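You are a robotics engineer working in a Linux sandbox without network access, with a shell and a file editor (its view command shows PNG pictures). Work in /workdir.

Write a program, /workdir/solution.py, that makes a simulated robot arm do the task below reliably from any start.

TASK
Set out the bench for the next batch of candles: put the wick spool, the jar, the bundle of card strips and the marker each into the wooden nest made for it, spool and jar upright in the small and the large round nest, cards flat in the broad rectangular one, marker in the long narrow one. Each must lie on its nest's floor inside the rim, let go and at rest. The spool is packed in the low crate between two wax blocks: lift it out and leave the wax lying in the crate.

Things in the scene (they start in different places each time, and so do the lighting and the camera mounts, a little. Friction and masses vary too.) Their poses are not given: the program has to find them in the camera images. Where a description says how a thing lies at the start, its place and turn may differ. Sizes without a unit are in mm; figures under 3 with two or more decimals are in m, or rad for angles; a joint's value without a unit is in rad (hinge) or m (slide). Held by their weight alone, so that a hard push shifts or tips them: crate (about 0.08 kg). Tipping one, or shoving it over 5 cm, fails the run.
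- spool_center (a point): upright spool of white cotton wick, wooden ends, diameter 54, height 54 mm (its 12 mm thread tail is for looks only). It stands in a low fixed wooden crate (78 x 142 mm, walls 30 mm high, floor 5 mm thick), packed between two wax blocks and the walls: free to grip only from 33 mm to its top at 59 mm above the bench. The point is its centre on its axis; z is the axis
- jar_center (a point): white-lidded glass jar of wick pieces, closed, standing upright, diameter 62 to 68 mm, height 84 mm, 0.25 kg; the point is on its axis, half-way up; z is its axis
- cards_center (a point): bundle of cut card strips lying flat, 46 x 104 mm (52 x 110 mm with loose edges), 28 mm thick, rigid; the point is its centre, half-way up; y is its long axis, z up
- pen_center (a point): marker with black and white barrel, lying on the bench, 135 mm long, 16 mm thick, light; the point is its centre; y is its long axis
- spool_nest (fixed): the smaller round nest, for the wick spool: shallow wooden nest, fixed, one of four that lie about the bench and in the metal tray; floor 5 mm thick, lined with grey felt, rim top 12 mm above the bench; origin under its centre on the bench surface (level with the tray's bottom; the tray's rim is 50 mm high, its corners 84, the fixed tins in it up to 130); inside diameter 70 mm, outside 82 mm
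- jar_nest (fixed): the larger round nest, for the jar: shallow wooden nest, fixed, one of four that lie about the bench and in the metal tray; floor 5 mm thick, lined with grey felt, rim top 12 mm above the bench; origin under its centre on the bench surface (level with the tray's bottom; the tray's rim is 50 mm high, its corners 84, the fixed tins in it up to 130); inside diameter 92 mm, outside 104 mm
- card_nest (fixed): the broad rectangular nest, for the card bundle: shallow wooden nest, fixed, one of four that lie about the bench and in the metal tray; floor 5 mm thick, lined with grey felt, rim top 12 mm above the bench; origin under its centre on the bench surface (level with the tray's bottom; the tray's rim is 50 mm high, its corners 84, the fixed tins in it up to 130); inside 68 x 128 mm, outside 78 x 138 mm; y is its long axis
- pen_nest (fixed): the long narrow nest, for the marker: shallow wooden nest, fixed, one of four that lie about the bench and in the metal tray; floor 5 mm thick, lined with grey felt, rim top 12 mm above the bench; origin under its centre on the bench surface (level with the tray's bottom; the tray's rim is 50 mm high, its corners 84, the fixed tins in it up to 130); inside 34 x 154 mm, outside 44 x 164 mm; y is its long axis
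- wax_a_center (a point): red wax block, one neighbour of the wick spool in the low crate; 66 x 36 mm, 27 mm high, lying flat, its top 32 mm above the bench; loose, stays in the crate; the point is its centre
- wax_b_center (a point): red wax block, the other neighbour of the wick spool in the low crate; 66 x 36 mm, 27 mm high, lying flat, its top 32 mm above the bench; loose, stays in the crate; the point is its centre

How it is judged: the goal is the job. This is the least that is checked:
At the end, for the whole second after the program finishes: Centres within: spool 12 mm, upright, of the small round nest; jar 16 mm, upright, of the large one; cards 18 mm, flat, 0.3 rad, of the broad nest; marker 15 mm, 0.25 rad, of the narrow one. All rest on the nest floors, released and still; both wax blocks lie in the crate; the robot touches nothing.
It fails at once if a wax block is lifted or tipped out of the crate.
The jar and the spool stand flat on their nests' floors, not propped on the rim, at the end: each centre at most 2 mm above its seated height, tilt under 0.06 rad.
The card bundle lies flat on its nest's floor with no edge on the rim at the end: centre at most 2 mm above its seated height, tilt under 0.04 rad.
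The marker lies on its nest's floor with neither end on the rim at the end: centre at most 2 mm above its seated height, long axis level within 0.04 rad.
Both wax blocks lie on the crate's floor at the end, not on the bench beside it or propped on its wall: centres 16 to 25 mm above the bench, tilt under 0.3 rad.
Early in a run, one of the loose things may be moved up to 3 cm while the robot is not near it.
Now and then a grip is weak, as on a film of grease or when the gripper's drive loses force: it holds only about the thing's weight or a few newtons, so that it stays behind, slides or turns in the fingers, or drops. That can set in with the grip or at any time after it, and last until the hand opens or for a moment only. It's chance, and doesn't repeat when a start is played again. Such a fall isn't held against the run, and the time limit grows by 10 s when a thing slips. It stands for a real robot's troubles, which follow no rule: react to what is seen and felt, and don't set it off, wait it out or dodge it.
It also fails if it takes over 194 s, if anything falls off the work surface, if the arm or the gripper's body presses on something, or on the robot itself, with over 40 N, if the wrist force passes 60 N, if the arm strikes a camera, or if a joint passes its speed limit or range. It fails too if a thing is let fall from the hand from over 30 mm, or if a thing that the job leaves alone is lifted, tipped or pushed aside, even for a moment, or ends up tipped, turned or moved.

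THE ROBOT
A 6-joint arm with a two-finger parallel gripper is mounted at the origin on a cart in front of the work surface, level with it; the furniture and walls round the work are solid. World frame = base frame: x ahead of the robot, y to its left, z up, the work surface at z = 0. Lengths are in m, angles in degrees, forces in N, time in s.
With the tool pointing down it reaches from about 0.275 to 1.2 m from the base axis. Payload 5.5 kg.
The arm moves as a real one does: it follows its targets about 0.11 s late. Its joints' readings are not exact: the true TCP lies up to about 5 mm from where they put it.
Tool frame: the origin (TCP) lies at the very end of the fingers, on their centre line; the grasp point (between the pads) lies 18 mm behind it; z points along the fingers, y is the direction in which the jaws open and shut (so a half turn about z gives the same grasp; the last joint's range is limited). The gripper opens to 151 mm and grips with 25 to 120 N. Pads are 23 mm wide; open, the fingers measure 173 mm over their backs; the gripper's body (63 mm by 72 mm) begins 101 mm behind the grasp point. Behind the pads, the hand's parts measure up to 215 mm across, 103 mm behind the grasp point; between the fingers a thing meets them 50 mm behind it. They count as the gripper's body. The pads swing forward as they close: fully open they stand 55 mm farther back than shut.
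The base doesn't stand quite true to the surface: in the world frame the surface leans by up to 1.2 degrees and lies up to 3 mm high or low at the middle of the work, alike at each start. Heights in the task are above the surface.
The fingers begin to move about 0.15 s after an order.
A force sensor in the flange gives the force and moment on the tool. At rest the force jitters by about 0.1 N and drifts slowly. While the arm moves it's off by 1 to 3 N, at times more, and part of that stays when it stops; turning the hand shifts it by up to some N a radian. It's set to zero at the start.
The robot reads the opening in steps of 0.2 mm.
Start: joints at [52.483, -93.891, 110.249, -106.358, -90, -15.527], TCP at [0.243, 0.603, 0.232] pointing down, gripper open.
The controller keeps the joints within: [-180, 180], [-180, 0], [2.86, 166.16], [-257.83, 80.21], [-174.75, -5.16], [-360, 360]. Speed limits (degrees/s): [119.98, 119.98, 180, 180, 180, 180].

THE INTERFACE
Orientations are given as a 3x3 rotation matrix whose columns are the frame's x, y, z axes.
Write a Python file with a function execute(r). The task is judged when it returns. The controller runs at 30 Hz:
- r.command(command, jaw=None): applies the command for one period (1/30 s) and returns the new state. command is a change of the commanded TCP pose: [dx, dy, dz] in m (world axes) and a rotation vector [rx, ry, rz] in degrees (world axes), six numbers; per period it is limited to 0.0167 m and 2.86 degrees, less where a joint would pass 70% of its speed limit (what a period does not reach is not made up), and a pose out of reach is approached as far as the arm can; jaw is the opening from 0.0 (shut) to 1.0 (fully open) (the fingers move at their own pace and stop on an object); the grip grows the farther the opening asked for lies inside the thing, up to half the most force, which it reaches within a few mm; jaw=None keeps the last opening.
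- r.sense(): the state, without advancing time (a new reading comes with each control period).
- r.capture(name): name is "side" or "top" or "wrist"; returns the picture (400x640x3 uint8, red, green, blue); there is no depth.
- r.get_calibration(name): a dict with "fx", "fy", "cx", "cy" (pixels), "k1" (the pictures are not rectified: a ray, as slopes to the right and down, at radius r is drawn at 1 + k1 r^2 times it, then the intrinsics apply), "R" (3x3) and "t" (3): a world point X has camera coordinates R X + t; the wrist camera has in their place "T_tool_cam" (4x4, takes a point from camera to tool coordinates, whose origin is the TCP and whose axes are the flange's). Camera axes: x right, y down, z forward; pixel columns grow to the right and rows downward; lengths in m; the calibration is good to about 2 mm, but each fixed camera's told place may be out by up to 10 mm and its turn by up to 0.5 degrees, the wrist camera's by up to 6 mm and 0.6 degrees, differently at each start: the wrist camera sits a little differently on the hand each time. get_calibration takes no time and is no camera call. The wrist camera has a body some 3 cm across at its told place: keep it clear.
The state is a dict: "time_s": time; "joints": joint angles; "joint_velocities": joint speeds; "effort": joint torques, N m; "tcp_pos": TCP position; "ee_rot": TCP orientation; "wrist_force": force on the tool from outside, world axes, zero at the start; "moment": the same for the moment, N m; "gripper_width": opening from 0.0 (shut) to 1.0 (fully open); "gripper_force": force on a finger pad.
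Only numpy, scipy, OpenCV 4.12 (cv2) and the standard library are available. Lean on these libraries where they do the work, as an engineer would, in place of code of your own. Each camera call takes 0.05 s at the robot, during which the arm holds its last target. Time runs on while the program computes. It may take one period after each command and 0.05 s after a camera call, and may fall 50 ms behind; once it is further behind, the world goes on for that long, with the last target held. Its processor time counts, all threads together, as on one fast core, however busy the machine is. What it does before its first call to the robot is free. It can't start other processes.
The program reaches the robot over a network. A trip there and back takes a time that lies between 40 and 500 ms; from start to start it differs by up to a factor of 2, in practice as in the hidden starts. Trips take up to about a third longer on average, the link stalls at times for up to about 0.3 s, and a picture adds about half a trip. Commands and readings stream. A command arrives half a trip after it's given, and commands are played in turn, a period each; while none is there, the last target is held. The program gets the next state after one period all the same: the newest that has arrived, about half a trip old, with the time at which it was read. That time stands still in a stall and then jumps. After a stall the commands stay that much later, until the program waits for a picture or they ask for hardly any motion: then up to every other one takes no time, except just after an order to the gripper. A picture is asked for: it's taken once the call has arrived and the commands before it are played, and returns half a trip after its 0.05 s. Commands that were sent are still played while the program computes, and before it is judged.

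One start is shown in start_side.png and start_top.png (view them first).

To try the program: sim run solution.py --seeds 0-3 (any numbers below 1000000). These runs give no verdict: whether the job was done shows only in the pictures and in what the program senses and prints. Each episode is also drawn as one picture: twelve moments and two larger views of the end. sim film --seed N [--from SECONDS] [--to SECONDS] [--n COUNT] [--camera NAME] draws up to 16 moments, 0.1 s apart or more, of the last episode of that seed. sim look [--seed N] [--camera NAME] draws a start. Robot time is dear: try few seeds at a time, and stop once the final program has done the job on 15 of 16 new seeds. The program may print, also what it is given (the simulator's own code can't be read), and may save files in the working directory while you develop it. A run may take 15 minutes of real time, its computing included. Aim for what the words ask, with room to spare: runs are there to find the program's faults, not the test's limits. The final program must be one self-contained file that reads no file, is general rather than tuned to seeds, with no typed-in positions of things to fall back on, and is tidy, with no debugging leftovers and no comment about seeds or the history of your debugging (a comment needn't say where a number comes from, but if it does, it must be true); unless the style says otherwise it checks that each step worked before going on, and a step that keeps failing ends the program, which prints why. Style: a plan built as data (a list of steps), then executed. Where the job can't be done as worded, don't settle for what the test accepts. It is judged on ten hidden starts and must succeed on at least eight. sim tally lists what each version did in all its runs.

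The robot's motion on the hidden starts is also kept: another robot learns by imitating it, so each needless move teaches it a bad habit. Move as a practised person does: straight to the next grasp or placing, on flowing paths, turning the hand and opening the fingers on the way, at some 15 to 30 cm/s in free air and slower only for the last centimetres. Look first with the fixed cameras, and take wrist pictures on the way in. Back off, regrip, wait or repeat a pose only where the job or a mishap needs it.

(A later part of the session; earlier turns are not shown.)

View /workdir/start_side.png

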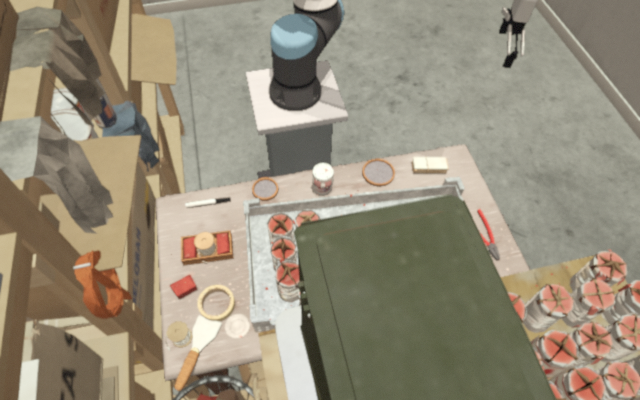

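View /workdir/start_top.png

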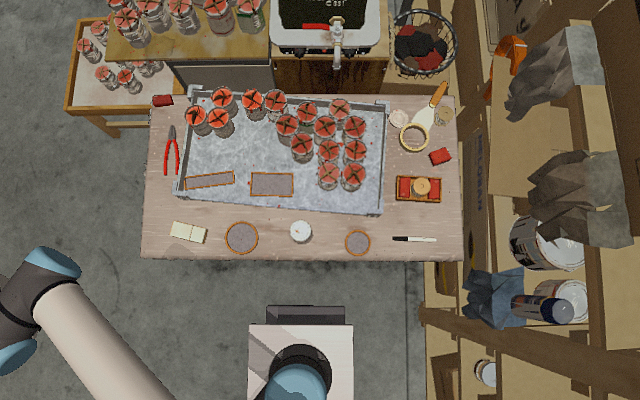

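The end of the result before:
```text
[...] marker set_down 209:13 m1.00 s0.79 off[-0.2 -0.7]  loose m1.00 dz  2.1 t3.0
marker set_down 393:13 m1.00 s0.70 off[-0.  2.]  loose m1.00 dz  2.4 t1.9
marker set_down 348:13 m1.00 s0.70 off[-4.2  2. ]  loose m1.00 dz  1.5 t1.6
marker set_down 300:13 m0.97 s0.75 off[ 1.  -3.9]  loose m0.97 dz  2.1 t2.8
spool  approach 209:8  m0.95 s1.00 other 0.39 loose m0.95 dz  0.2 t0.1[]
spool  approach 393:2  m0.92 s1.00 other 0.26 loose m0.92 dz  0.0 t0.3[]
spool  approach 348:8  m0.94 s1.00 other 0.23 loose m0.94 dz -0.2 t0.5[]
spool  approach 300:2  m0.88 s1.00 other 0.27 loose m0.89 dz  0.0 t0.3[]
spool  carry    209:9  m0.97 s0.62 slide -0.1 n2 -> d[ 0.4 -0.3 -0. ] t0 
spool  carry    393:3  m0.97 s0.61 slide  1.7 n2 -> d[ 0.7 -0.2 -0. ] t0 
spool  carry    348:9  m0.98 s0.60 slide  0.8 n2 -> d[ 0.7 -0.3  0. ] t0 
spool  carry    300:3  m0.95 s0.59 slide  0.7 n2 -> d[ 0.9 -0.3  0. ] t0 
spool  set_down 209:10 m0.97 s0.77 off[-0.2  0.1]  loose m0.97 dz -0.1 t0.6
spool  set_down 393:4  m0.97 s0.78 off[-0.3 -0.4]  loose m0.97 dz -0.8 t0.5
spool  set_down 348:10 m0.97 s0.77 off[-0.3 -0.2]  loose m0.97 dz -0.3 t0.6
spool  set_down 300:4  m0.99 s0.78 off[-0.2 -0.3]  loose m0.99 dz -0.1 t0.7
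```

```bash
cd /workdir && wc -l solution.py; sed -n 1,60p solution.py; sed -n '/^class Job/,$p' solution.py; python3 - <<'E'
import ast,re
s=open('solution.py').read();t=ast.parse(s)
names={n.name for n in ast.walk(t) if isinstance(n,(ast.FunctionDef,ast.ClassDef))}|{n.id for n in ast.walk(t) if isinstance(n,ast.Name) and isinstance(n.ctx,ast.Store)}|{a.asname or a.name for n in ast.walk(t) if isinstance(n,(ast.Import,ast.ImportFrom)) for a in n.names}
print('used once:',[n for n in names if len(re.findall(r'\b'+n+r'\b',s))<2]); print(re.findall(r'(?i)seed|debug|open\(',s), max(map(len,s.splitlines())))
E
```

```text
1018 solution.py
"""Sets out the candle bench: spool, jar, cards and marker, each into its nest.

The top camera gives the layout. The plan, a list of steps, is made from it and
then executed. The wrist camera, calibrated against the open fingers, measures
each thing and each nest on the way in and checks each placing.

Lengths are in m, except those of shapes and outlines, which are given in mm. Angles are in degrees.
"""
import itertools
from collections import Counter, deque
from dataclasses import dataclass
from functools import cache, cached_property
from typing import NamedTuple

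import cv2
import numpy as np
from scipy import fft
from scipy.spatial.transform import Rotation

MM = 1e-3
RATE = 30
FULL_OPENING = 0.151
WORK_AREA = ((0.34, -0.52), (0.77, 0.52))  # where things are searched for
FLOOR, RIM = 0.005, 0.012                  # of a nest; the crate's floor is as thick
TRAY_CORNER, TIN = 0.084, 0.130
TRAVEL_SPEED, NEAR_SPEED, FINAL_SPEED, TURN_SPEED = 0.28, 0.18, 0.05, 55.0
SIDE_MARGIN, TOP_MARGIN = 0.030, 0.030     # kept round the hand and its load on the way
LEAST_GAP = -0.004                         # an overlap of hand and neighbour within the error of their poses
TRANSFER = ('approach', 'grasp', 'carry', 'set_down')
RELEASE = 0.012                            # how far the fingers open to let go
EASED_GRIP = 10.0                          # N, for the last centimetre down
MAX_TRIES = 4


class Mishap(Exception):
    """A step did not work; the thing must be found and taken again."""


class Failure(Exception):
    """The job cannot be finished."""


# ---------------------------------------------------------------- geometry

def bench(x, y):
    """Height of the bench, whose lean is the same at each start; measured by touch."""
    return -0.002 + 0.0072 * y


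def frame(position, rotation=np.eye(3)):
    T = np.eye(4)
    T[:3, :3], T[:3, 3] = rotation, position
    return T


def turn(axis, degrees):
    return Rotation.from_euler(axis, degrees, degrees=True).as_matrix()


def apply(T, points):
class Job:
    """Executes a plan; each action checks its own result and raises a Mishap if it failed."""

    def __init__(self, robot):
        self.arm = Arm(robot)
        self.scene = Scene(self.arm.look_from_top())
        self.arm.calibrate()
        self.held = None  # pose of the held thing in the tool frame
        self.held_width = None

    def run(self, plan):
        steps, tries = deque(plan), Counter()
        while steps:
            action, name = steps.popleft()
            try:
                getattr(self, action)(name)
            except Mishap as mishap:
                tries[name] += 1
                print(f'{action} {name}: {mishap}')
                if tries[name] >= MAX_TRIES:
                    raise Failure(f'the {name} went wrong {MAX_TRIES} times, last: {mishap}') from None
                steps = deque([(redo, name) for redo in ('find', *TRANSFER)] + without_transfer(steps, name))
            if action == 'find' and self.scene.seated(name, spare=0.0 if name == 'marker' else 0.005):
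                steps = deque(without_transfer(steps, name))

    def look(self):
        view = self.arm.look()
        view.remove_tint(self.scene.tint)
        return view

    # -- motion

    def safe_heights(self, places, headings, name, opening):
        """Lowest TCP heights at which the hand and what it holds pass over everything."""
        tool, tips = self.arm.pose, retreat(opening)
        obstacles, low, half = self.scene.obstacles(), -tips, (0.012, opening / 2 + 0.011)
        if self.held is not None:
            obstacles = self.scene.obstacles(name)
            low = tool[2, 3] - apply(tool @ self.held, SHAPES[name].solid)[:, 2].min()
            half = np.maximum(half, np.abs(apply(self.held, SHAPES[name].solid)[:, :2]).max(0))
        offsets = obstacles[:, :2] @ [1, 1j] - (places @ [1, 1j])[:, None]
        offsets /= np.exp(1j * np.radians(headings))[:, None]
        x, y = np.abs(offsets.real) - SIDE_MARGIN, np.abs(offsets.imag) - SIDE_MARGIN
        under_tips = ((x < half[0]) & (y < half[1])) * obstacles[:, 2]
        under_links = ((x < 0.036) & (y < opening / 2 + 0.034)) * obstacles[:, 2]
        return np.maximum(np.maximum(under_tips.max(1), 0.035) + low, under_links.max(1) - 0.035 - tips) + TOP_MARGIN

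    def safe_height(self, name, *poses):
        places, headings = np.array([pose[:2, 3] for pose in poses]), [heading(pose) for pose in poses]
        return self.safe_heights(places, headings, name, self.arm.opening).max()

    def route(self, target, bulge, name, opening):
        """Points of an arch from here to above the target, bent sideways by the bulge."""
        start, share = self.arm.pose, np.linspace(0, 1, 21)
        way = target[:2, 3] - start[:2, 3]
        places = start[:2, 3] + np.outer(share, way) + np.outer(4 * share * (1 - share), [-way[1], way[0]]) * bulge
        headings = heading(start) + share * wrap(heading(target) - heading(start))
        heights = self.safe_heights(places, headings, name, opening)
        heights[0], heights[-1] = max(heights[0], start[2, 3]), max(heights[-1], target[2, 3])
        corners = [0]
        while corners[-1] < len(share) - 1:
            i = corners[-1]
            corners.append(i + 1 + np.argmax((heights[i + 1:] - heights[i]) / (share[i + 1:] - share[i])))
        return np.c_[places, np.interp(share, share[corners], heights[corners])]

    def travel(self, target, name, opening=None, watch=None):
        """Goes up, over or round all that is in the way, and down to the target."""
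        arm, start = self.arm, self.arm.pose

        def effort(points):
            off_bench = max(0, min(0.40, *points[[0, -1], 0]) - points[:, 0].min())
            return np.linalg.norm(np.diff(points, axis=0), axis=1).sum() + 2 * points[:, 2].max() + 10 * off_bench

        points = min((self.route(target, bulge, name, opening or arm.opening)
                      for bulge in (0, -0.1, 0.1, -0.2, 0.2, -0.3, 0.3)), key=effort)
        spin = Rotation.from_matrix(target[:3, :3] @ start[:3, :3].T).as_rotvec()
        turns = Rotation.from_rotvec(np.outer(np.linspace(0, 1, len(points)), spin)).as_matrix()
        legs = [(frame(point, R @ start[:3, :3]), TRAVEL_SPEED, opening if i else None)
                for i, (point, R) in enumerate(zip(points, turns))]
        if points[0, 2] > start[2, 3] + 0.03:
            legs.insert(0, (at_height(start, start[2, 3] + 0.012), 2 * FINAL_SPEED, None))
        arm.follow(legs + [(target, TRAVEL_SPEED, None)], watch)

    def descend(self, target, lined_up, opening=None, eased=None, watch=None):
        """Comes down to the target: straight above it from the height lined_up on, slow at the end."""
        z = target[2, 3]
        lined_up = max(z + 0.015, min(lined_up, self.arm.pose[2, 3] - 0.005))
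        self.arm.follow([(at_height(target, lined_up), NEAR_SPEED, opening),
                         (at_height(target, min(lined_up, z + 0.028)), NEAR_SPEED, None),
                         (at_height(target, z + 0.012), NEAR_SPEED, eased), (target, FINAL_SPEED, None)], watch)

    def check_grip(self, name):
        if self.arm.opening < self.held_width - 0.003:
            self.scene.poses[name] = frame(self.arm.state['tcp_pos'], self.arm.state['ee_rot']) @ self.held
            self.held = None
            raise Mishap('it slipped out of the fingers')

    def choose_grasp(self, name):
        scene = self.scene
        preferred = np.clip(heading(self.arm.pose), 60, 120)
        if scene.support(name, scene.poses[name][:2, 3]) and name == 'spool':
            preferred = 90 + wrap(heading(scene.poses['crate']) - 90, 180)
        return best_grasp(scene, name, scene.poses, preferred)

    def choose_placing(self, name):
        """The tool pose that holds the thing level just above its nest's floor, and the room round the hand."""
        scene, shape = self.scene, SHAPES[name]
        goal = scene.resting(name, scene.poses[name + ' nest'])
        obstacles = scene.obstacles(name, name + ' nest')
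        preferred = np.clip(heading(self.arm.pose), 60, 120)
        above_rim = goal[2, 3] - FLOOR + RIM + 0.003 - retreat(self.held_width)
        offsets, options = ((0, 0), (0, -0.003), (0, 0.003), (-0.004, 0), (0.004, 0)), []
        for direction, (along, aside), lean in itertools.product(
                directions(shape, goal, preferred), offsets, GRIPS[name].leans):
            thing = level(goal[:3, 3], direction + 180 * (self.held[0, 0] < 0)) @ frame([along, aside, 0.0015])
            tool = thing @ frame(shape.centre, turn('x', lean)) @ np.linalg.inv(self.held @ frame(shape.centre))
            tool = at_height(tool, max(tool[2, 3], above_rim + 0.0003 * abs(lean)))
            gap = clearance(tool, self.held_width + RELEASE, obstacles)
            awkwardness = abs(direction - preferred) / 20 + (1.5 * abs(aside) + 0.7 * abs(along)) / MM + abs(lean) / 2
            cost = awkwardness + crampedness(gap) + crampedness(shape.gaps(thing, obstacles).min())
            options.append((cost, tool, gap))
        return min(options, key=lambda option: option[0])[1:]

    # -- actions

    def find(self, name):
        """Looks for the thing round the place where it was lost, and failing that along the bench."""
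        scene, arm = self.scene, self.arm
        last = scene.poses.pop(name)[:2, 3]
        direction = np.clip(heading(arm.pose), 60, 120)
        (near, right), (far, left) = WORK_AREA
        sweep = sorted(np.linspace(right, left, 7)[1::2], key=lambda y: abs(y - last[1]))
        looks = [(last, 0.16, 0.15)] + [(np.array([(near + far) / 2, y]), 0.33, 0.25) for y in sweep]
        for centre, height, radius in looks:
            self.travel(pointing_down([*centre, height], direction) @ frame([-0.04, 0, 0]), name, 0.09)
            pose = scene.locate_fallen(self.look(), name, centre, radius)
            if pose is not None:
                scene.poses[name] = pose
                return
        raise Failure(f'the {name} is lost, or lies in a way that cannot be put right')

    def approach(self, name):
        """Goes close above the thing and measures it."""
        scene, arm = self.scene, self.arm
        tool, opening, *_ = self.choose_grasp(name)
        top = apply(scene.poses[name], SHAPES[name].top)[:, 2].max()
        tool, obstacles = at_height(tool, top + 0.025 - retreat(opening)), scene.obstacles(name)
        while clearance(frame([0, 0, -0.008]) @ tool, opening, obstacles) < 0.025:
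            tool = frame([0, 0, 0.005]) @ tool
        self.travel(tool, name, opening)
        view = self.look()
        if scene.lies_flat(name):
            pose = scene.locate(view, name, 0.055, 32)
        else:
            pose = scene.locate_fallen(view, name, scene.poses[name][:2, 3], 0.04)
        if pose is None:
            raise Mishap('it is not where it was')
        scene.poses[name] = pose
        scene.measured.add(name)
        view.hide(apply(pose, SHAPES[name].solid))
        scene.measure_fixtures(view)
        scene.measure_neighbours(view, name)

    def close(self, name):
        """Shuts the fingers on the thing; whether they hold it firmly."""
        arm, (least, most) = self.arm, GRIPS[name].width
        wide, widths = arm.opening, deque(maxlen=4)
        arm.jaw = least - 0.005
        for _ in range(2 * RATE):
            time = arm.state['time_s']
            arm.step(arm.pose)
            if arm.state['time_s'] > time and arm.opening < wide - 0.002:
                widths.append(arm.opening)
            if arm.state['gripper_force'] > 55 or len(widths) == widths.maxlen and np.ptp(widths) < 0.0003:
                break
        return least <= arm.opening <= most and arm.state['gripper_force'] > 25

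    def grasp(self, name):
        scene, arm = self.scene, self.arm
        tool, opening, gap, _ = self.choose_grasp(name)
        if gap < LEAST_GAP:
            raise Failure(f'there is no room for the fingers beside the {name}')
        self.descend(tool, arm.pose[2, 3], opening)
        for _ in range(2):
            if self.close(name):
                break
            print(f'grasp {name}: closed to {arm.opening / MM:.0f} mm with {arm.state["gripper_force"]:.0f} N')
            arm.jaw = opening
            arm.hold(0.7)
        else:
            raise Mishap('no firm grip')
        self.held_width = arm.opening
        held, centre = np.linalg.inv(arm.pose) @ scene.poses[name], SHAPES[name].centre
        flipped = SHAPES[name].period == 360 and held[0, 0] < 0
        self.held = frame(apply(held, centre) * [1, 0, 1] + centre, turn('x', 180) @ turn('z', 180 * flipped))

    def measure_held(self, view, name):
        """Finds how the thing sits in the fingers: it may be off centre, have slid down or have turned."""
        shape, tool, depth = SHAPES[name], self.arm.pose, SHAPES[name].size[2] * MM - GRIPS[name].tips

        def best(sigma, *moves):
            starts = [tool @ frame([along, 0, down], turn('y', pitch)) @ self.held
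                      for along, down, pitch in itertools.product(*moves)]
            rough = sorted((view.fit(shape, start, sigma, (8, 4)) for start in starts), key=Fit.rank)
            return min((view.fit(shape, fit.pose, sigma) for fit in rough[:4]), key=Fit.rank)

        sliding, turning, alongs = [6, 0.5, 6, 0, 0, 0], [6, 0.5, 6, 0, 6, 0], (-0.02, -0.01, 0, 0.01, 0.02)
        fit = view.fit(shape, tool @ self.held, sliding, (6, 4, 3, 2))
        if not fit.good:
            fit = best(sliding, alongs, (0, depth / 2, depth), (0,))
        if fit.match < 0.7:
            turned = best(turning, alongs[1:-1], (0, depth / 2), (-30, -20, -10, 10, 20, 30))
            if turned.match > max(0.8, fit.match + 0.2):
                fit = turned
        if not fit.good:
            return False
        slide = (np.linalg.inv(tool) @ fit.pose - self.held)[2, 3]
        if tilt(np.linalg.inv(tool) @ fit.pose) < 1 and slide < 0.0025 * shape.slack:  # within the fit's error
            fit = view.fit(shape, fit.pose @ frame([0, 0, slide]), [6, 0, 0, 0, 0, 0], (5, 4))
        self.held = np.linalg.inv(tool) @ fit.pose
        return True

    def carry(self, name):
        """Takes the thing above its nest and measures both.

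        From there only the nest's far end shows; if that is hidden, the look is taken from farther back.
        """
        scene, arm, home = self.scene, self.arm, name + ' nest'
        target, _ = self.choose_placing(name)
        lookouts = [target, target @ frame([-0.08, 0.03, 0])]
        for lookout in lookouts[1:] if scene.end_by_wall(home, heading(target)) else lookouts:
            height = max(self.safe_height(name, lookout, target), target[2, 3] + 0.075)
            self.travel(at_height(lookout, height), name, watch=lambda: self.check_grip(name))
            view = self.look()
            self.check_grip(name)
            if not self.measure_held(view, name):
                print(f'carry {name}: it is felt but not seen in the fingers')
            view.hide(apply(arm.pose @ self.held, SHAPES[name].solid))
            scene.measure_fixtures(view, home)
            if home in scene.measured:
                return
        raise Failure(f'the wrist camera does not see the {home}')

    def set_down(self, name):
        """Lowers the thing, easing the grip so that it slides if it lands early, and lets go."""
        scene, arm = self.scene, self.arm
        target, gap = self.choose_placing(name)
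        if gap < LEAST_GAP:
            raise Failure(f'there is no room for the hand at the {name} nest')
        surplus = arm.state['gripper_force'] - EASED_GRIP
        eased = arm.opening + surplus / GRIPS[name].stiffness if surplus > 0 else None
        lined_up = max(target[2, 3] + 0.05, self.safe_height(name, arm.pose, target) - 0.02)
        self.descend(target, lined_up, eased=eased, watch=lambda: self.check_grip(name))
        scene.poses[name] = arm.pose @ self.held
        self.held = None
        arm.jaw = self.held_width + RELEASE
        arm.hold(0.3)
        view = self.look()
        view.hide_rim(SHAPES[name + ' nest'], scene.poses[name + ' nest'])
        fit = scene.rest_fit(view, name, scene.poses[name])
        scene.poses[name] = scene.resting(name, fit.pose)
        if not (fit.good and scene.seated(name)):
            raise Mishap('it is not seen lying in its nest')

    def withdraw(self, name):
        arm, top = self.arm, self.scene.poses[name][2, 3] + SHAPES[name].size[2] * MM
        arm.follow([(at_height(arm.pose, max(arm.pose[2, 3], top + 0.07)), NEAR_SPEED, None)])


def execute(r):
    try:
        job = Job(r)
        job.run(make_plan(job.scene, job.arm.pose))
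        print('All four things lie in their nests.')
    except Failure as failure:
        print(f'Stopped: {failure}.')
used once: ['execute']
[] 120
```

```bash
cd /workdir && md5sum solution.py; sim run solution.py --seeds 220-223 | grep -v printed:
```

```bash
cd /workdir && sim run solution.py --seeds 224-227 | grep -v printed:
```

```text
c3b34357ccbc3fd503e049239eea8549  solution.py
seed 220: ran (35.46 s, 0.78 s of it while the program computed)
  peaks (forces smoothed over 0.04 s; joint_speed as a share of its limit): {'wrist_N': 19.11, 'joint_speed': 0.31}
    All four things lie in their nests.
seed 221: ran (38.6 s, 0.82 s of it while the program computed)
  peaks (forces smoothed over 0.04 s; joint_speed as a share of its limit): {'wrist_N': 20.4, 'joint_speed': 0.4}
    All four things lie in their nests.
seed 222: ran (37.79 s, 0.7 s of it while the program computed)
  peaks (forces smoothed over 0.04 s; joint_speed as a share of its limit): {'wrist_N': 18.49, 'joint_speed': 0.44}
    All four things lie in their nests.
seed 223: ran (37.28 s, 0.68 s of it while the program computed)
  peaks (forces smoothed over 0.04 s; joint_speed as a share of its limit): {'wrist_N': 20.53, 'joint_speed': 0.35}
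    All four things lie in their nests.
seed 220 drawn, picture: /workdir/pics/film_78_220.png
seed 221 drawn, picture: /workdir/pics/film_78_221.png
seed 222 drawn, picture: /workdir/pics/film_78_222.png
seed 223 drawn, picture: /workdir/pics/film_78_223.png
4 run
```

```text
seed 224: ran (35.44 s, 0.66 s of it while the program computed)
  peaks (forces smoothed over 0.04 s; joint_speed as a share of its limit): {'wrist_N': 19.06, 'joint_speed': 0.34}
    All four things lie in their nests.
seed 225: ran (38.89 s, 0.83 s of it while the program computed)
  peaks (forces smoothed over 0.04 s; joint_speed as a share of its limit): {'wrist_N': 20.34, 'joint_speed': 0.34}
    All four things lie in their nests.
seed 226: ran (41.7 s, 0.71 s of it while the program computed)
  peaks (forces smoothed over 0.04 s; joint_speed as a share of its limit): {'wrist_N': 18.84, 'joint_speed': 0.4}
    All four things lie in their nests.
seed 227: ran (37.05 s, 0.76 s of it while the program computed)
  peaks (forces smoothed over 0.04 s; joint_speed as a share of its limit): {'wrist_N': 22.35, 'joint_speed': 0.35}
    All four things lie in their nests.
seed 224 drawn, picture: /workdir/pics/film_82_224.png
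seed 225 drawn, picture: /workdir/pics/film_82_225.png
seed 226 drawn, picture: /workdir/pics/film_82_226.png
seed 227 drawn, picture: /workdir/pics/film_82_227.png
4 run
```

```bash
cd /workdir && sim run solution.py --seeds 228-231 | grep -v printed:
```

```text
seed 228: ran (40.81 s, 2.39 s of it while the program computed)
  peaks (forces smoothed over 0.04 s; joint_speed as a share of its limit): {'wrist_N': 19.63, 'joint_speed': 0.38}
    All four things lie in their nests.
seed 229: ran (36.11 s, 2.46 s of it while the program computed)
  peaks (forces smoothed over 0.04 s; joint_speed as a share of its limit): {'wrist_N': 21.63, 'joint_speed': 0.34}
    All four things lie in their nests.
seed 230: ran (43.63 s, 0.89 s of it while the program computed)
  peaks (forces smoothed over 0.04 s; joint_speed as a share of its limit): {'wrist_N': 18.58, 'joint_speed': 0.34}
    carry cards: it slipped out of the fingers
    All four things lie in their nests.
seed 231: ran (43.38 s, 2.47 s of it while the program computed)
  peaks (forces smoothed over 0.04 s; joint_speed as a share of its limit): {'wrist_N': 21.73, 'joint_speed': 0.34}
    carry spool: it slipped out of the fingers
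    All four things lie in their nests.
seed 228 drawn, picture: /workdir/pics/film_86_228.png
seed 229 drawn, picture: /workdir/pics/film_86_229.png
seed 230 drawn, picture: /workdir/pics/film_86_230.png
seed 231 drawn, picture: /workdir/pics/film_86_231.png
4 run
```

```bash
cd /workdir && sim run solution.py --seeds 232-235 | grep -v printed:; sim tally | tail -9; md5sum solution.py; python3 - <<'E'
import cv2,glob,numpy as np
T=[]
for s in range(220,236):
    im=cv2.imread(sorted(glob.glob(f'pics/film_*_{s}.png'))[-1]);w=im[675:,:600];t=im[675:,600:]
    t=cv2.resize(t[95:325,110:480],None,fx=1.6,fy=1.6,interpolation=cv2.INTER_CUBIC);w=cv2.resize(w[60:380,130:490],(414,t.shape[0]))
    o=np.hstack([t,w]);cv2.putText(o,str(s),(4,24),0,.8,(0,255,255),2);T.append(o)
for k in (0,1): cv2.imwrite(f'end{k}.png',np.vstack([np.hstack(T[i:i+2]) for i in range(8*k,8*k+8,2)]))
E
```

View /workdir/end0.png

View /workdir/end1.png

```text
seed 232: ran (38.18 s, 0.67 s of it while the program computed)
  peaks (forces smoothed over 0.04 s; joint_speed as a share of its limit): {'wrist_N': 15.94, 'joint_speed': 0.33}
    All four things lie in their nests.
seed 233: ran (40.34 s, 1.18 s of it while the program computed)
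  peaks (forces smoothed over 0.04 s; joint_speed as a share of its limit): {'wrist_N': 17.86, 'joint_speed': 0.33}
    All four things lie in their nests.
seed 234: ran (36.39 s, 0.94 s of it while the program computed)
  peaks (forces smoothed over 0.04 s; joint_speed as a share of its limit): {'wrist_N': 20.23, 'joint_speed': 0.33}
    All four things lie in their nests.
seed 235: ran (38.0 s, 0.9 s of it while the program computed)
  peaks (forces smoothed over 0.04 s; joint_speed as a share of its limit): {'wrist_N': 23.06, 'joint_speed': 0.34}
    All four things lie in their nests.
seed 232 drawn, picture: /workdir/pics/film_90_232.png
seed 233 drawn, picture: /workdir/pics/film_90_233.png
seed 234 drawn, picture: /workdir/pics/film_90_234.png
seed 235 drawn, picture: /workdir/pics/film_90_235.png
4 run
version 11, dev.py: 8 runs, on seeds 7-14; peak wrist force 22 N, highest fall 2 mm, largest shift of a thing to be left alone 0 mm
version 12, dev.py: 2 runs, on seeds 15-16; peak wrist force 18 N, highest fall 57 mm, largest shift of a thing to be left alone 0 mm
version 13, dev.py: 3 runs, on seeds 17-19; peak wrist force 52 N, highest fall 74 mm, largest shift of a thing to be left alone 0 mm
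version 14, solution.py: 4 runs, on seeds 200-203; peak wrist force 20 N, highest fall 2 mm, largest shift of a thing to be left alone 0 mm
version 15, dev.py: 1 runs, on seeds 202; peak wrist force 17 N, highest fall 0 mm, largest shift of a thing to be left alone 0 mm
version 16, dev.py: 4 runs, on seeds 0,13,202,209; peak wrist force 40 N, highest fall 2 mm, largest shift of a thing to be left alone 0 mm
version 17, solution.py: 8 runs, on seeds 204-211; peak wrist force 41 N, highest fall 2 mm, largest shift of a thing to be left alone 0 mm
version 18, dev.py: 4 runs, on seeds 209,300,348,393; peak wrist force 21 N, highest fall 2 mm, largest shift of a thing to be left alone 0 mm
version 19, solution.py as it stands: 16 runs, on seeds 220-235; peak wrist force 23 N, highest fall 10 mm, largest shift of a thing to be left alone 0 mm
c3b34357ccbc3fd503e049239eea8549  solution.py
```

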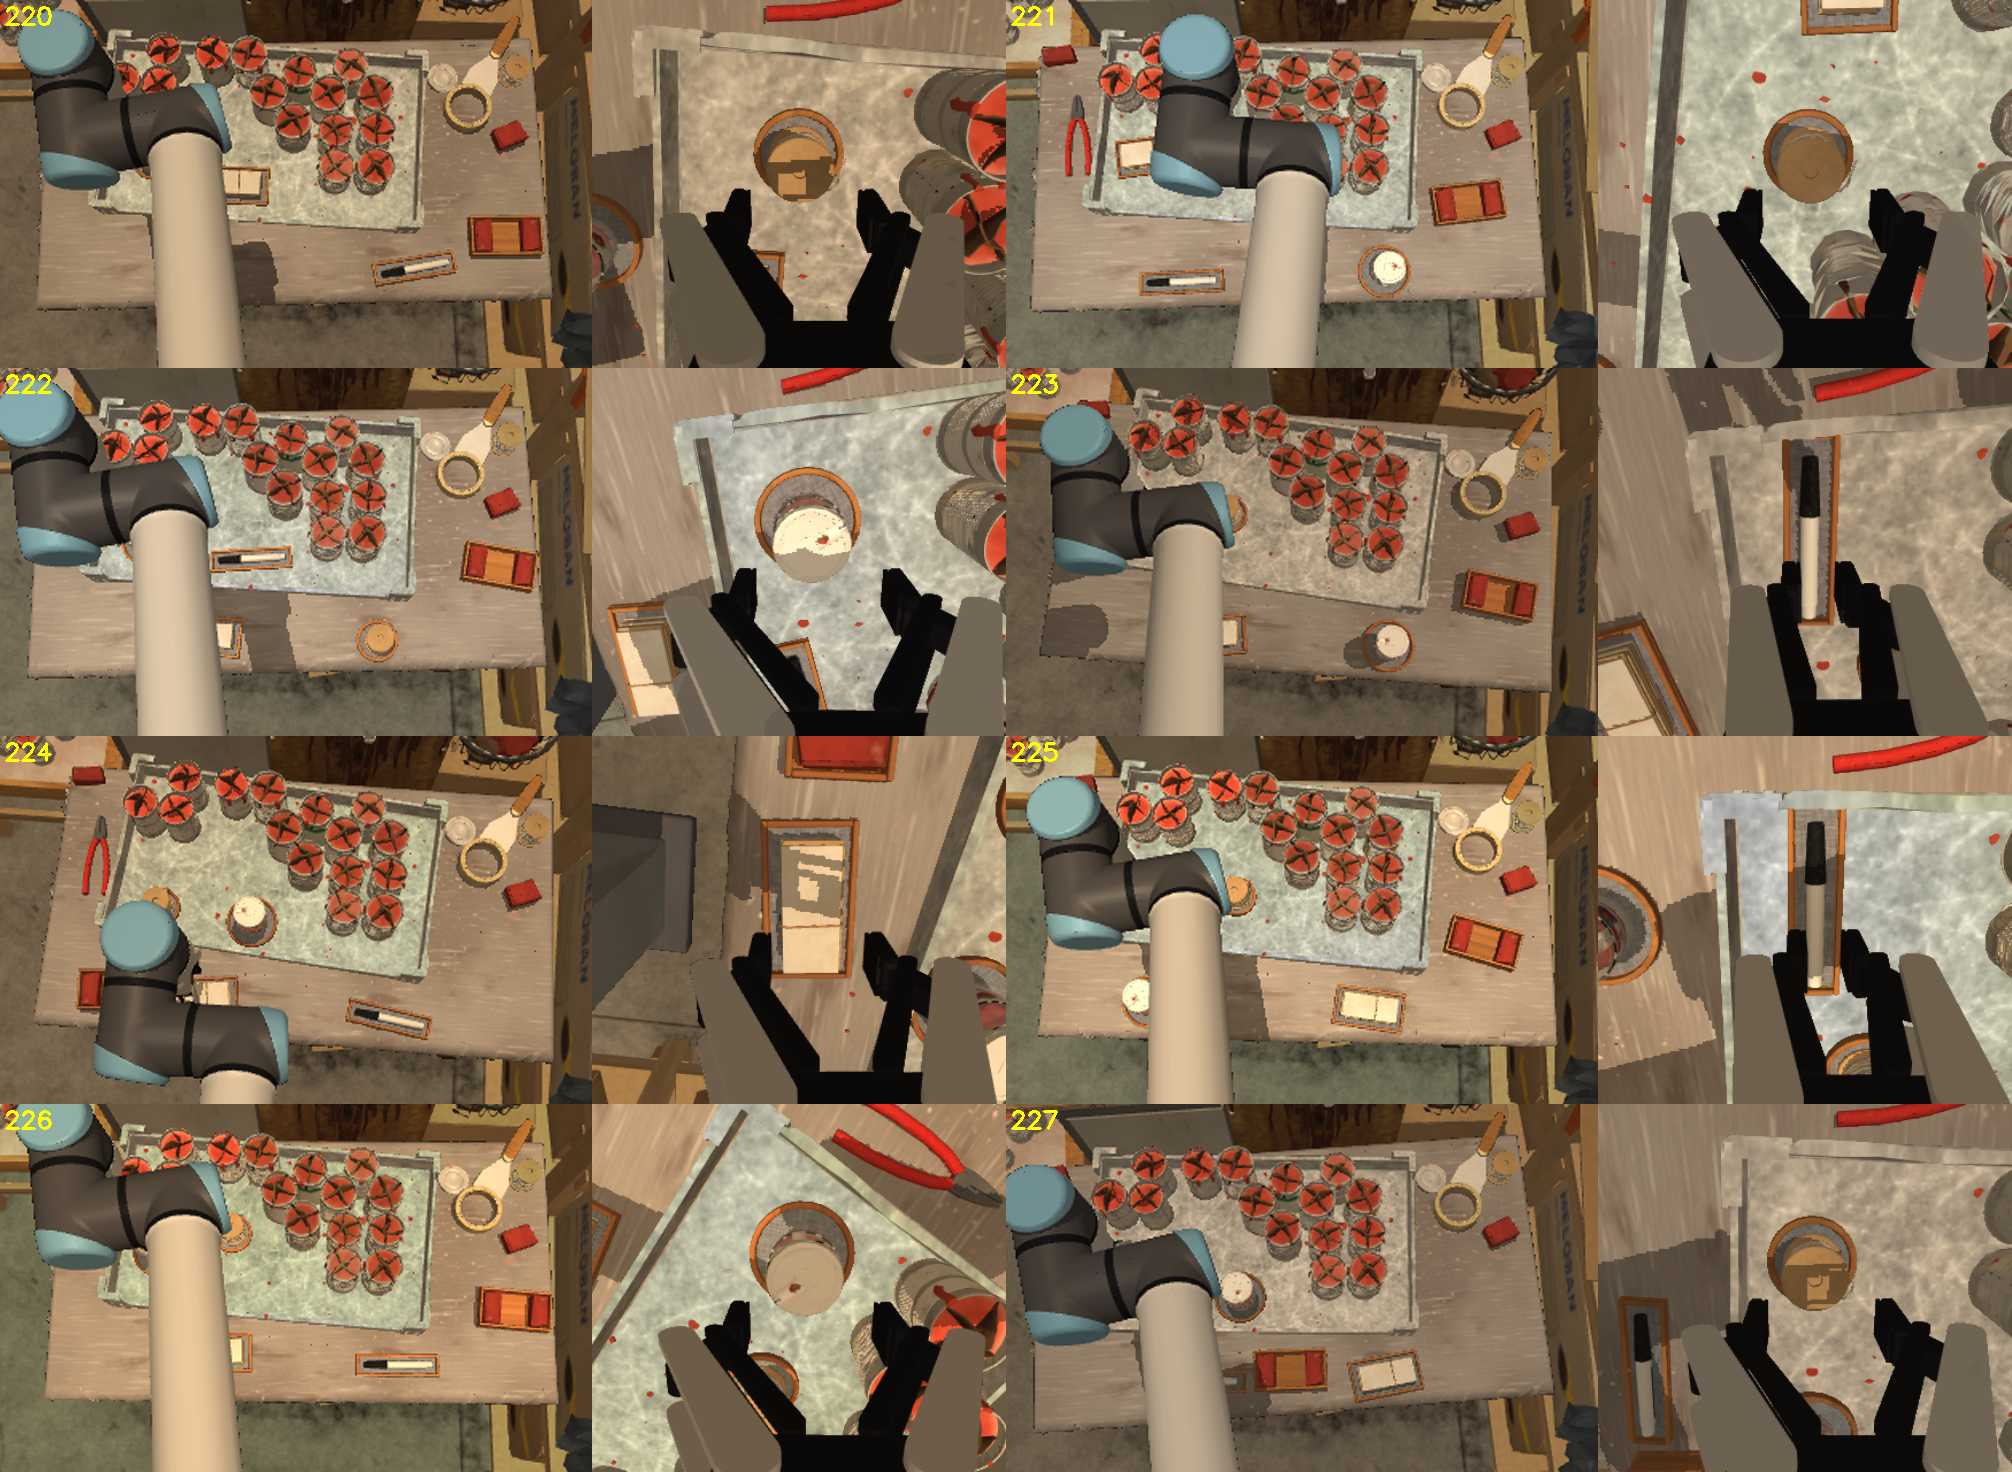

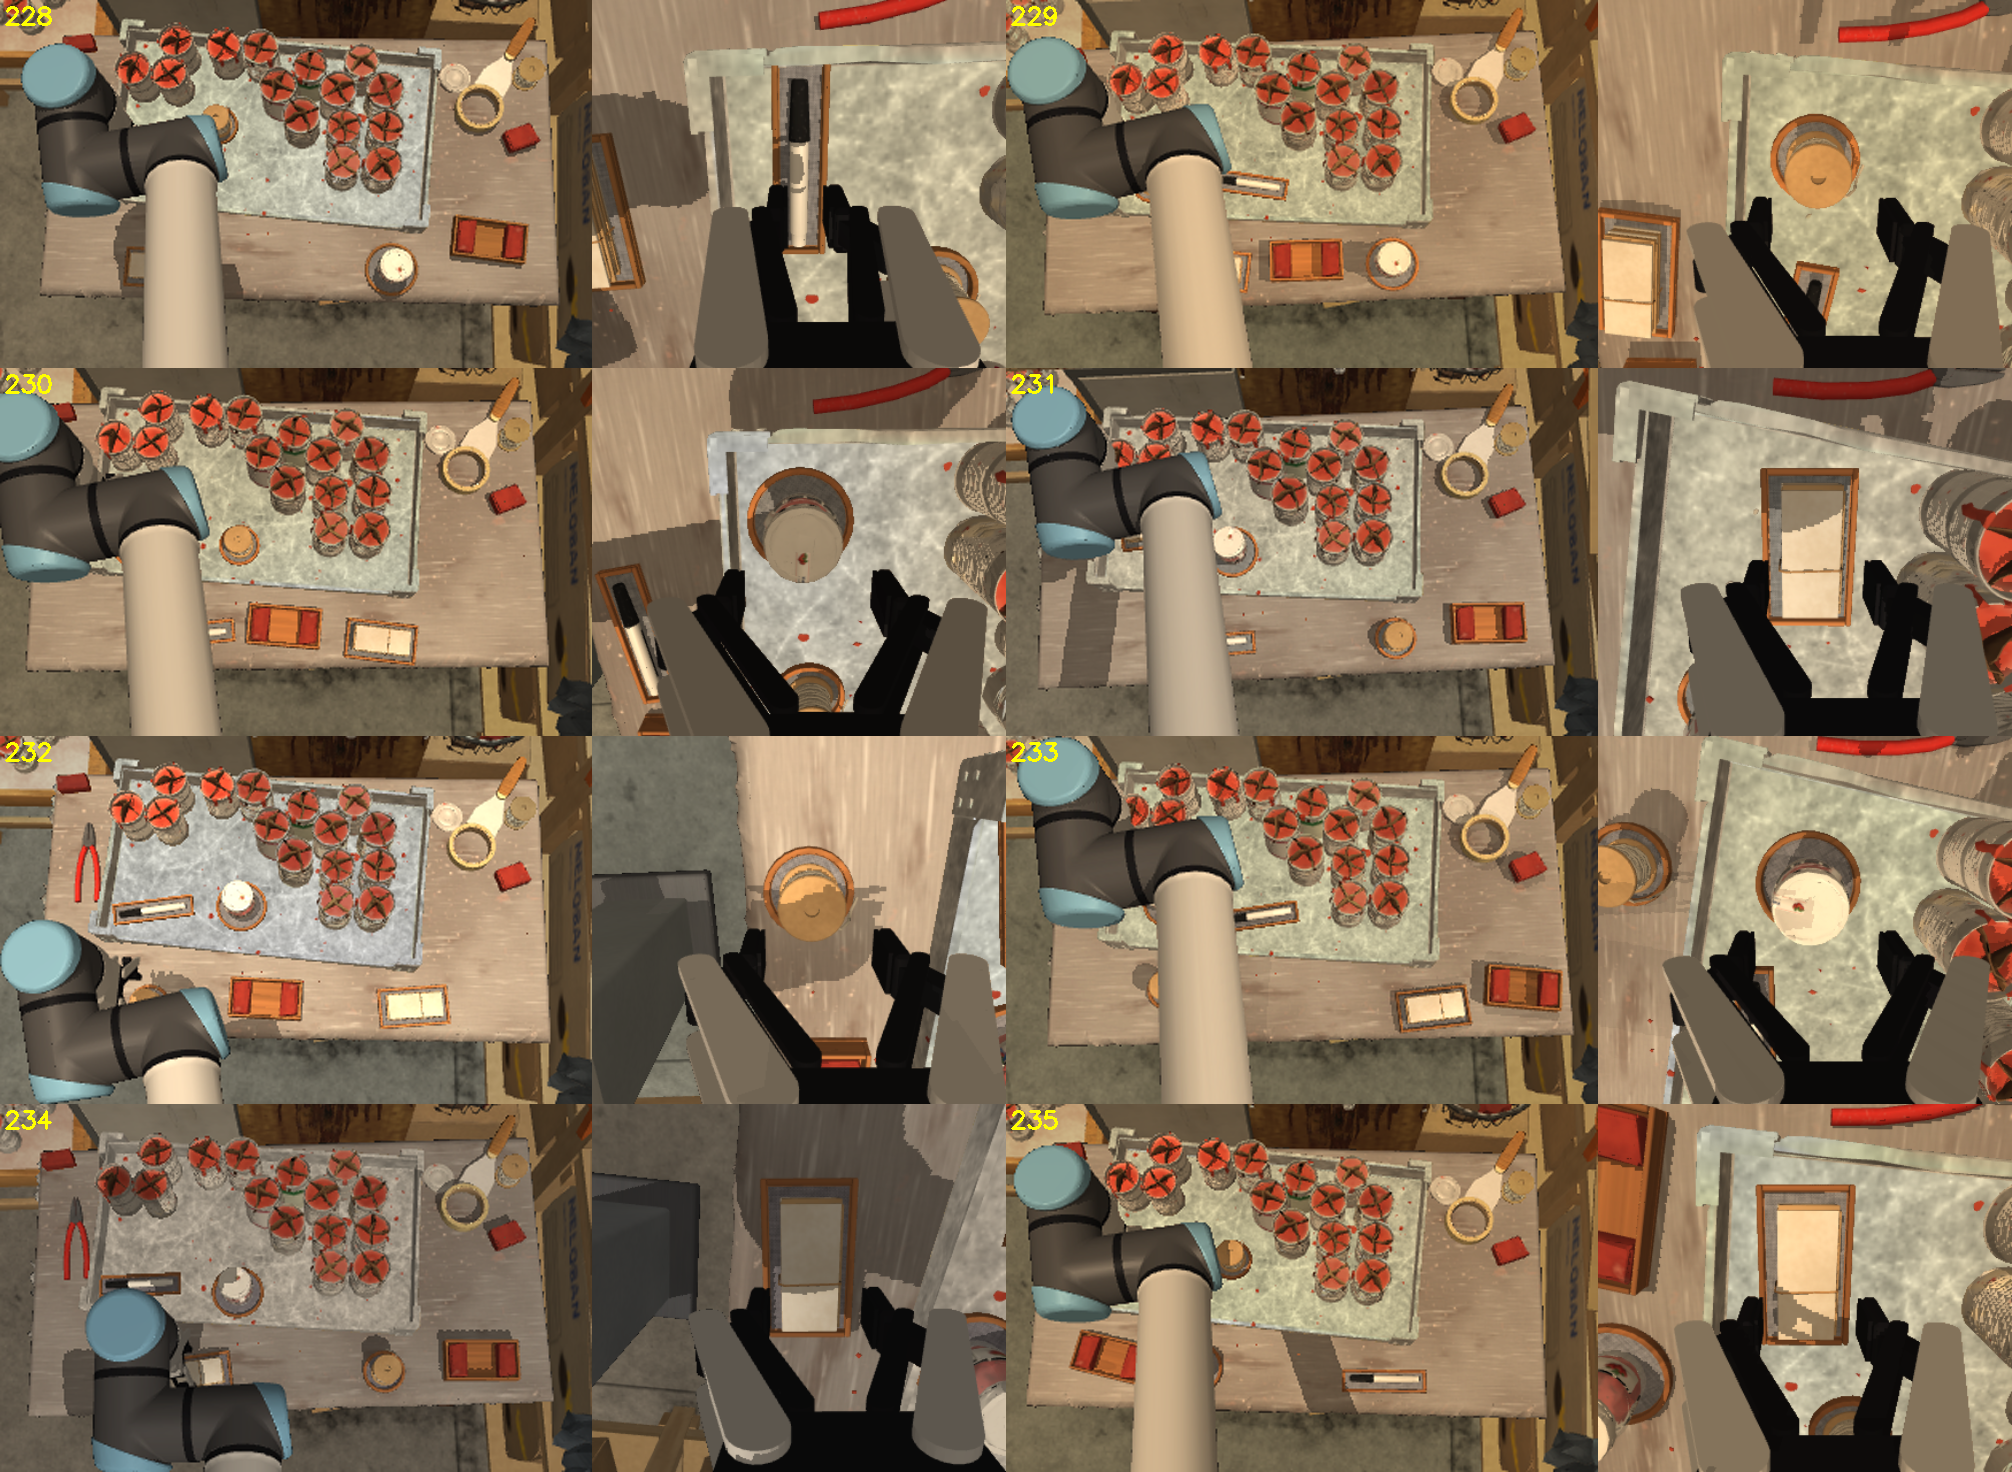

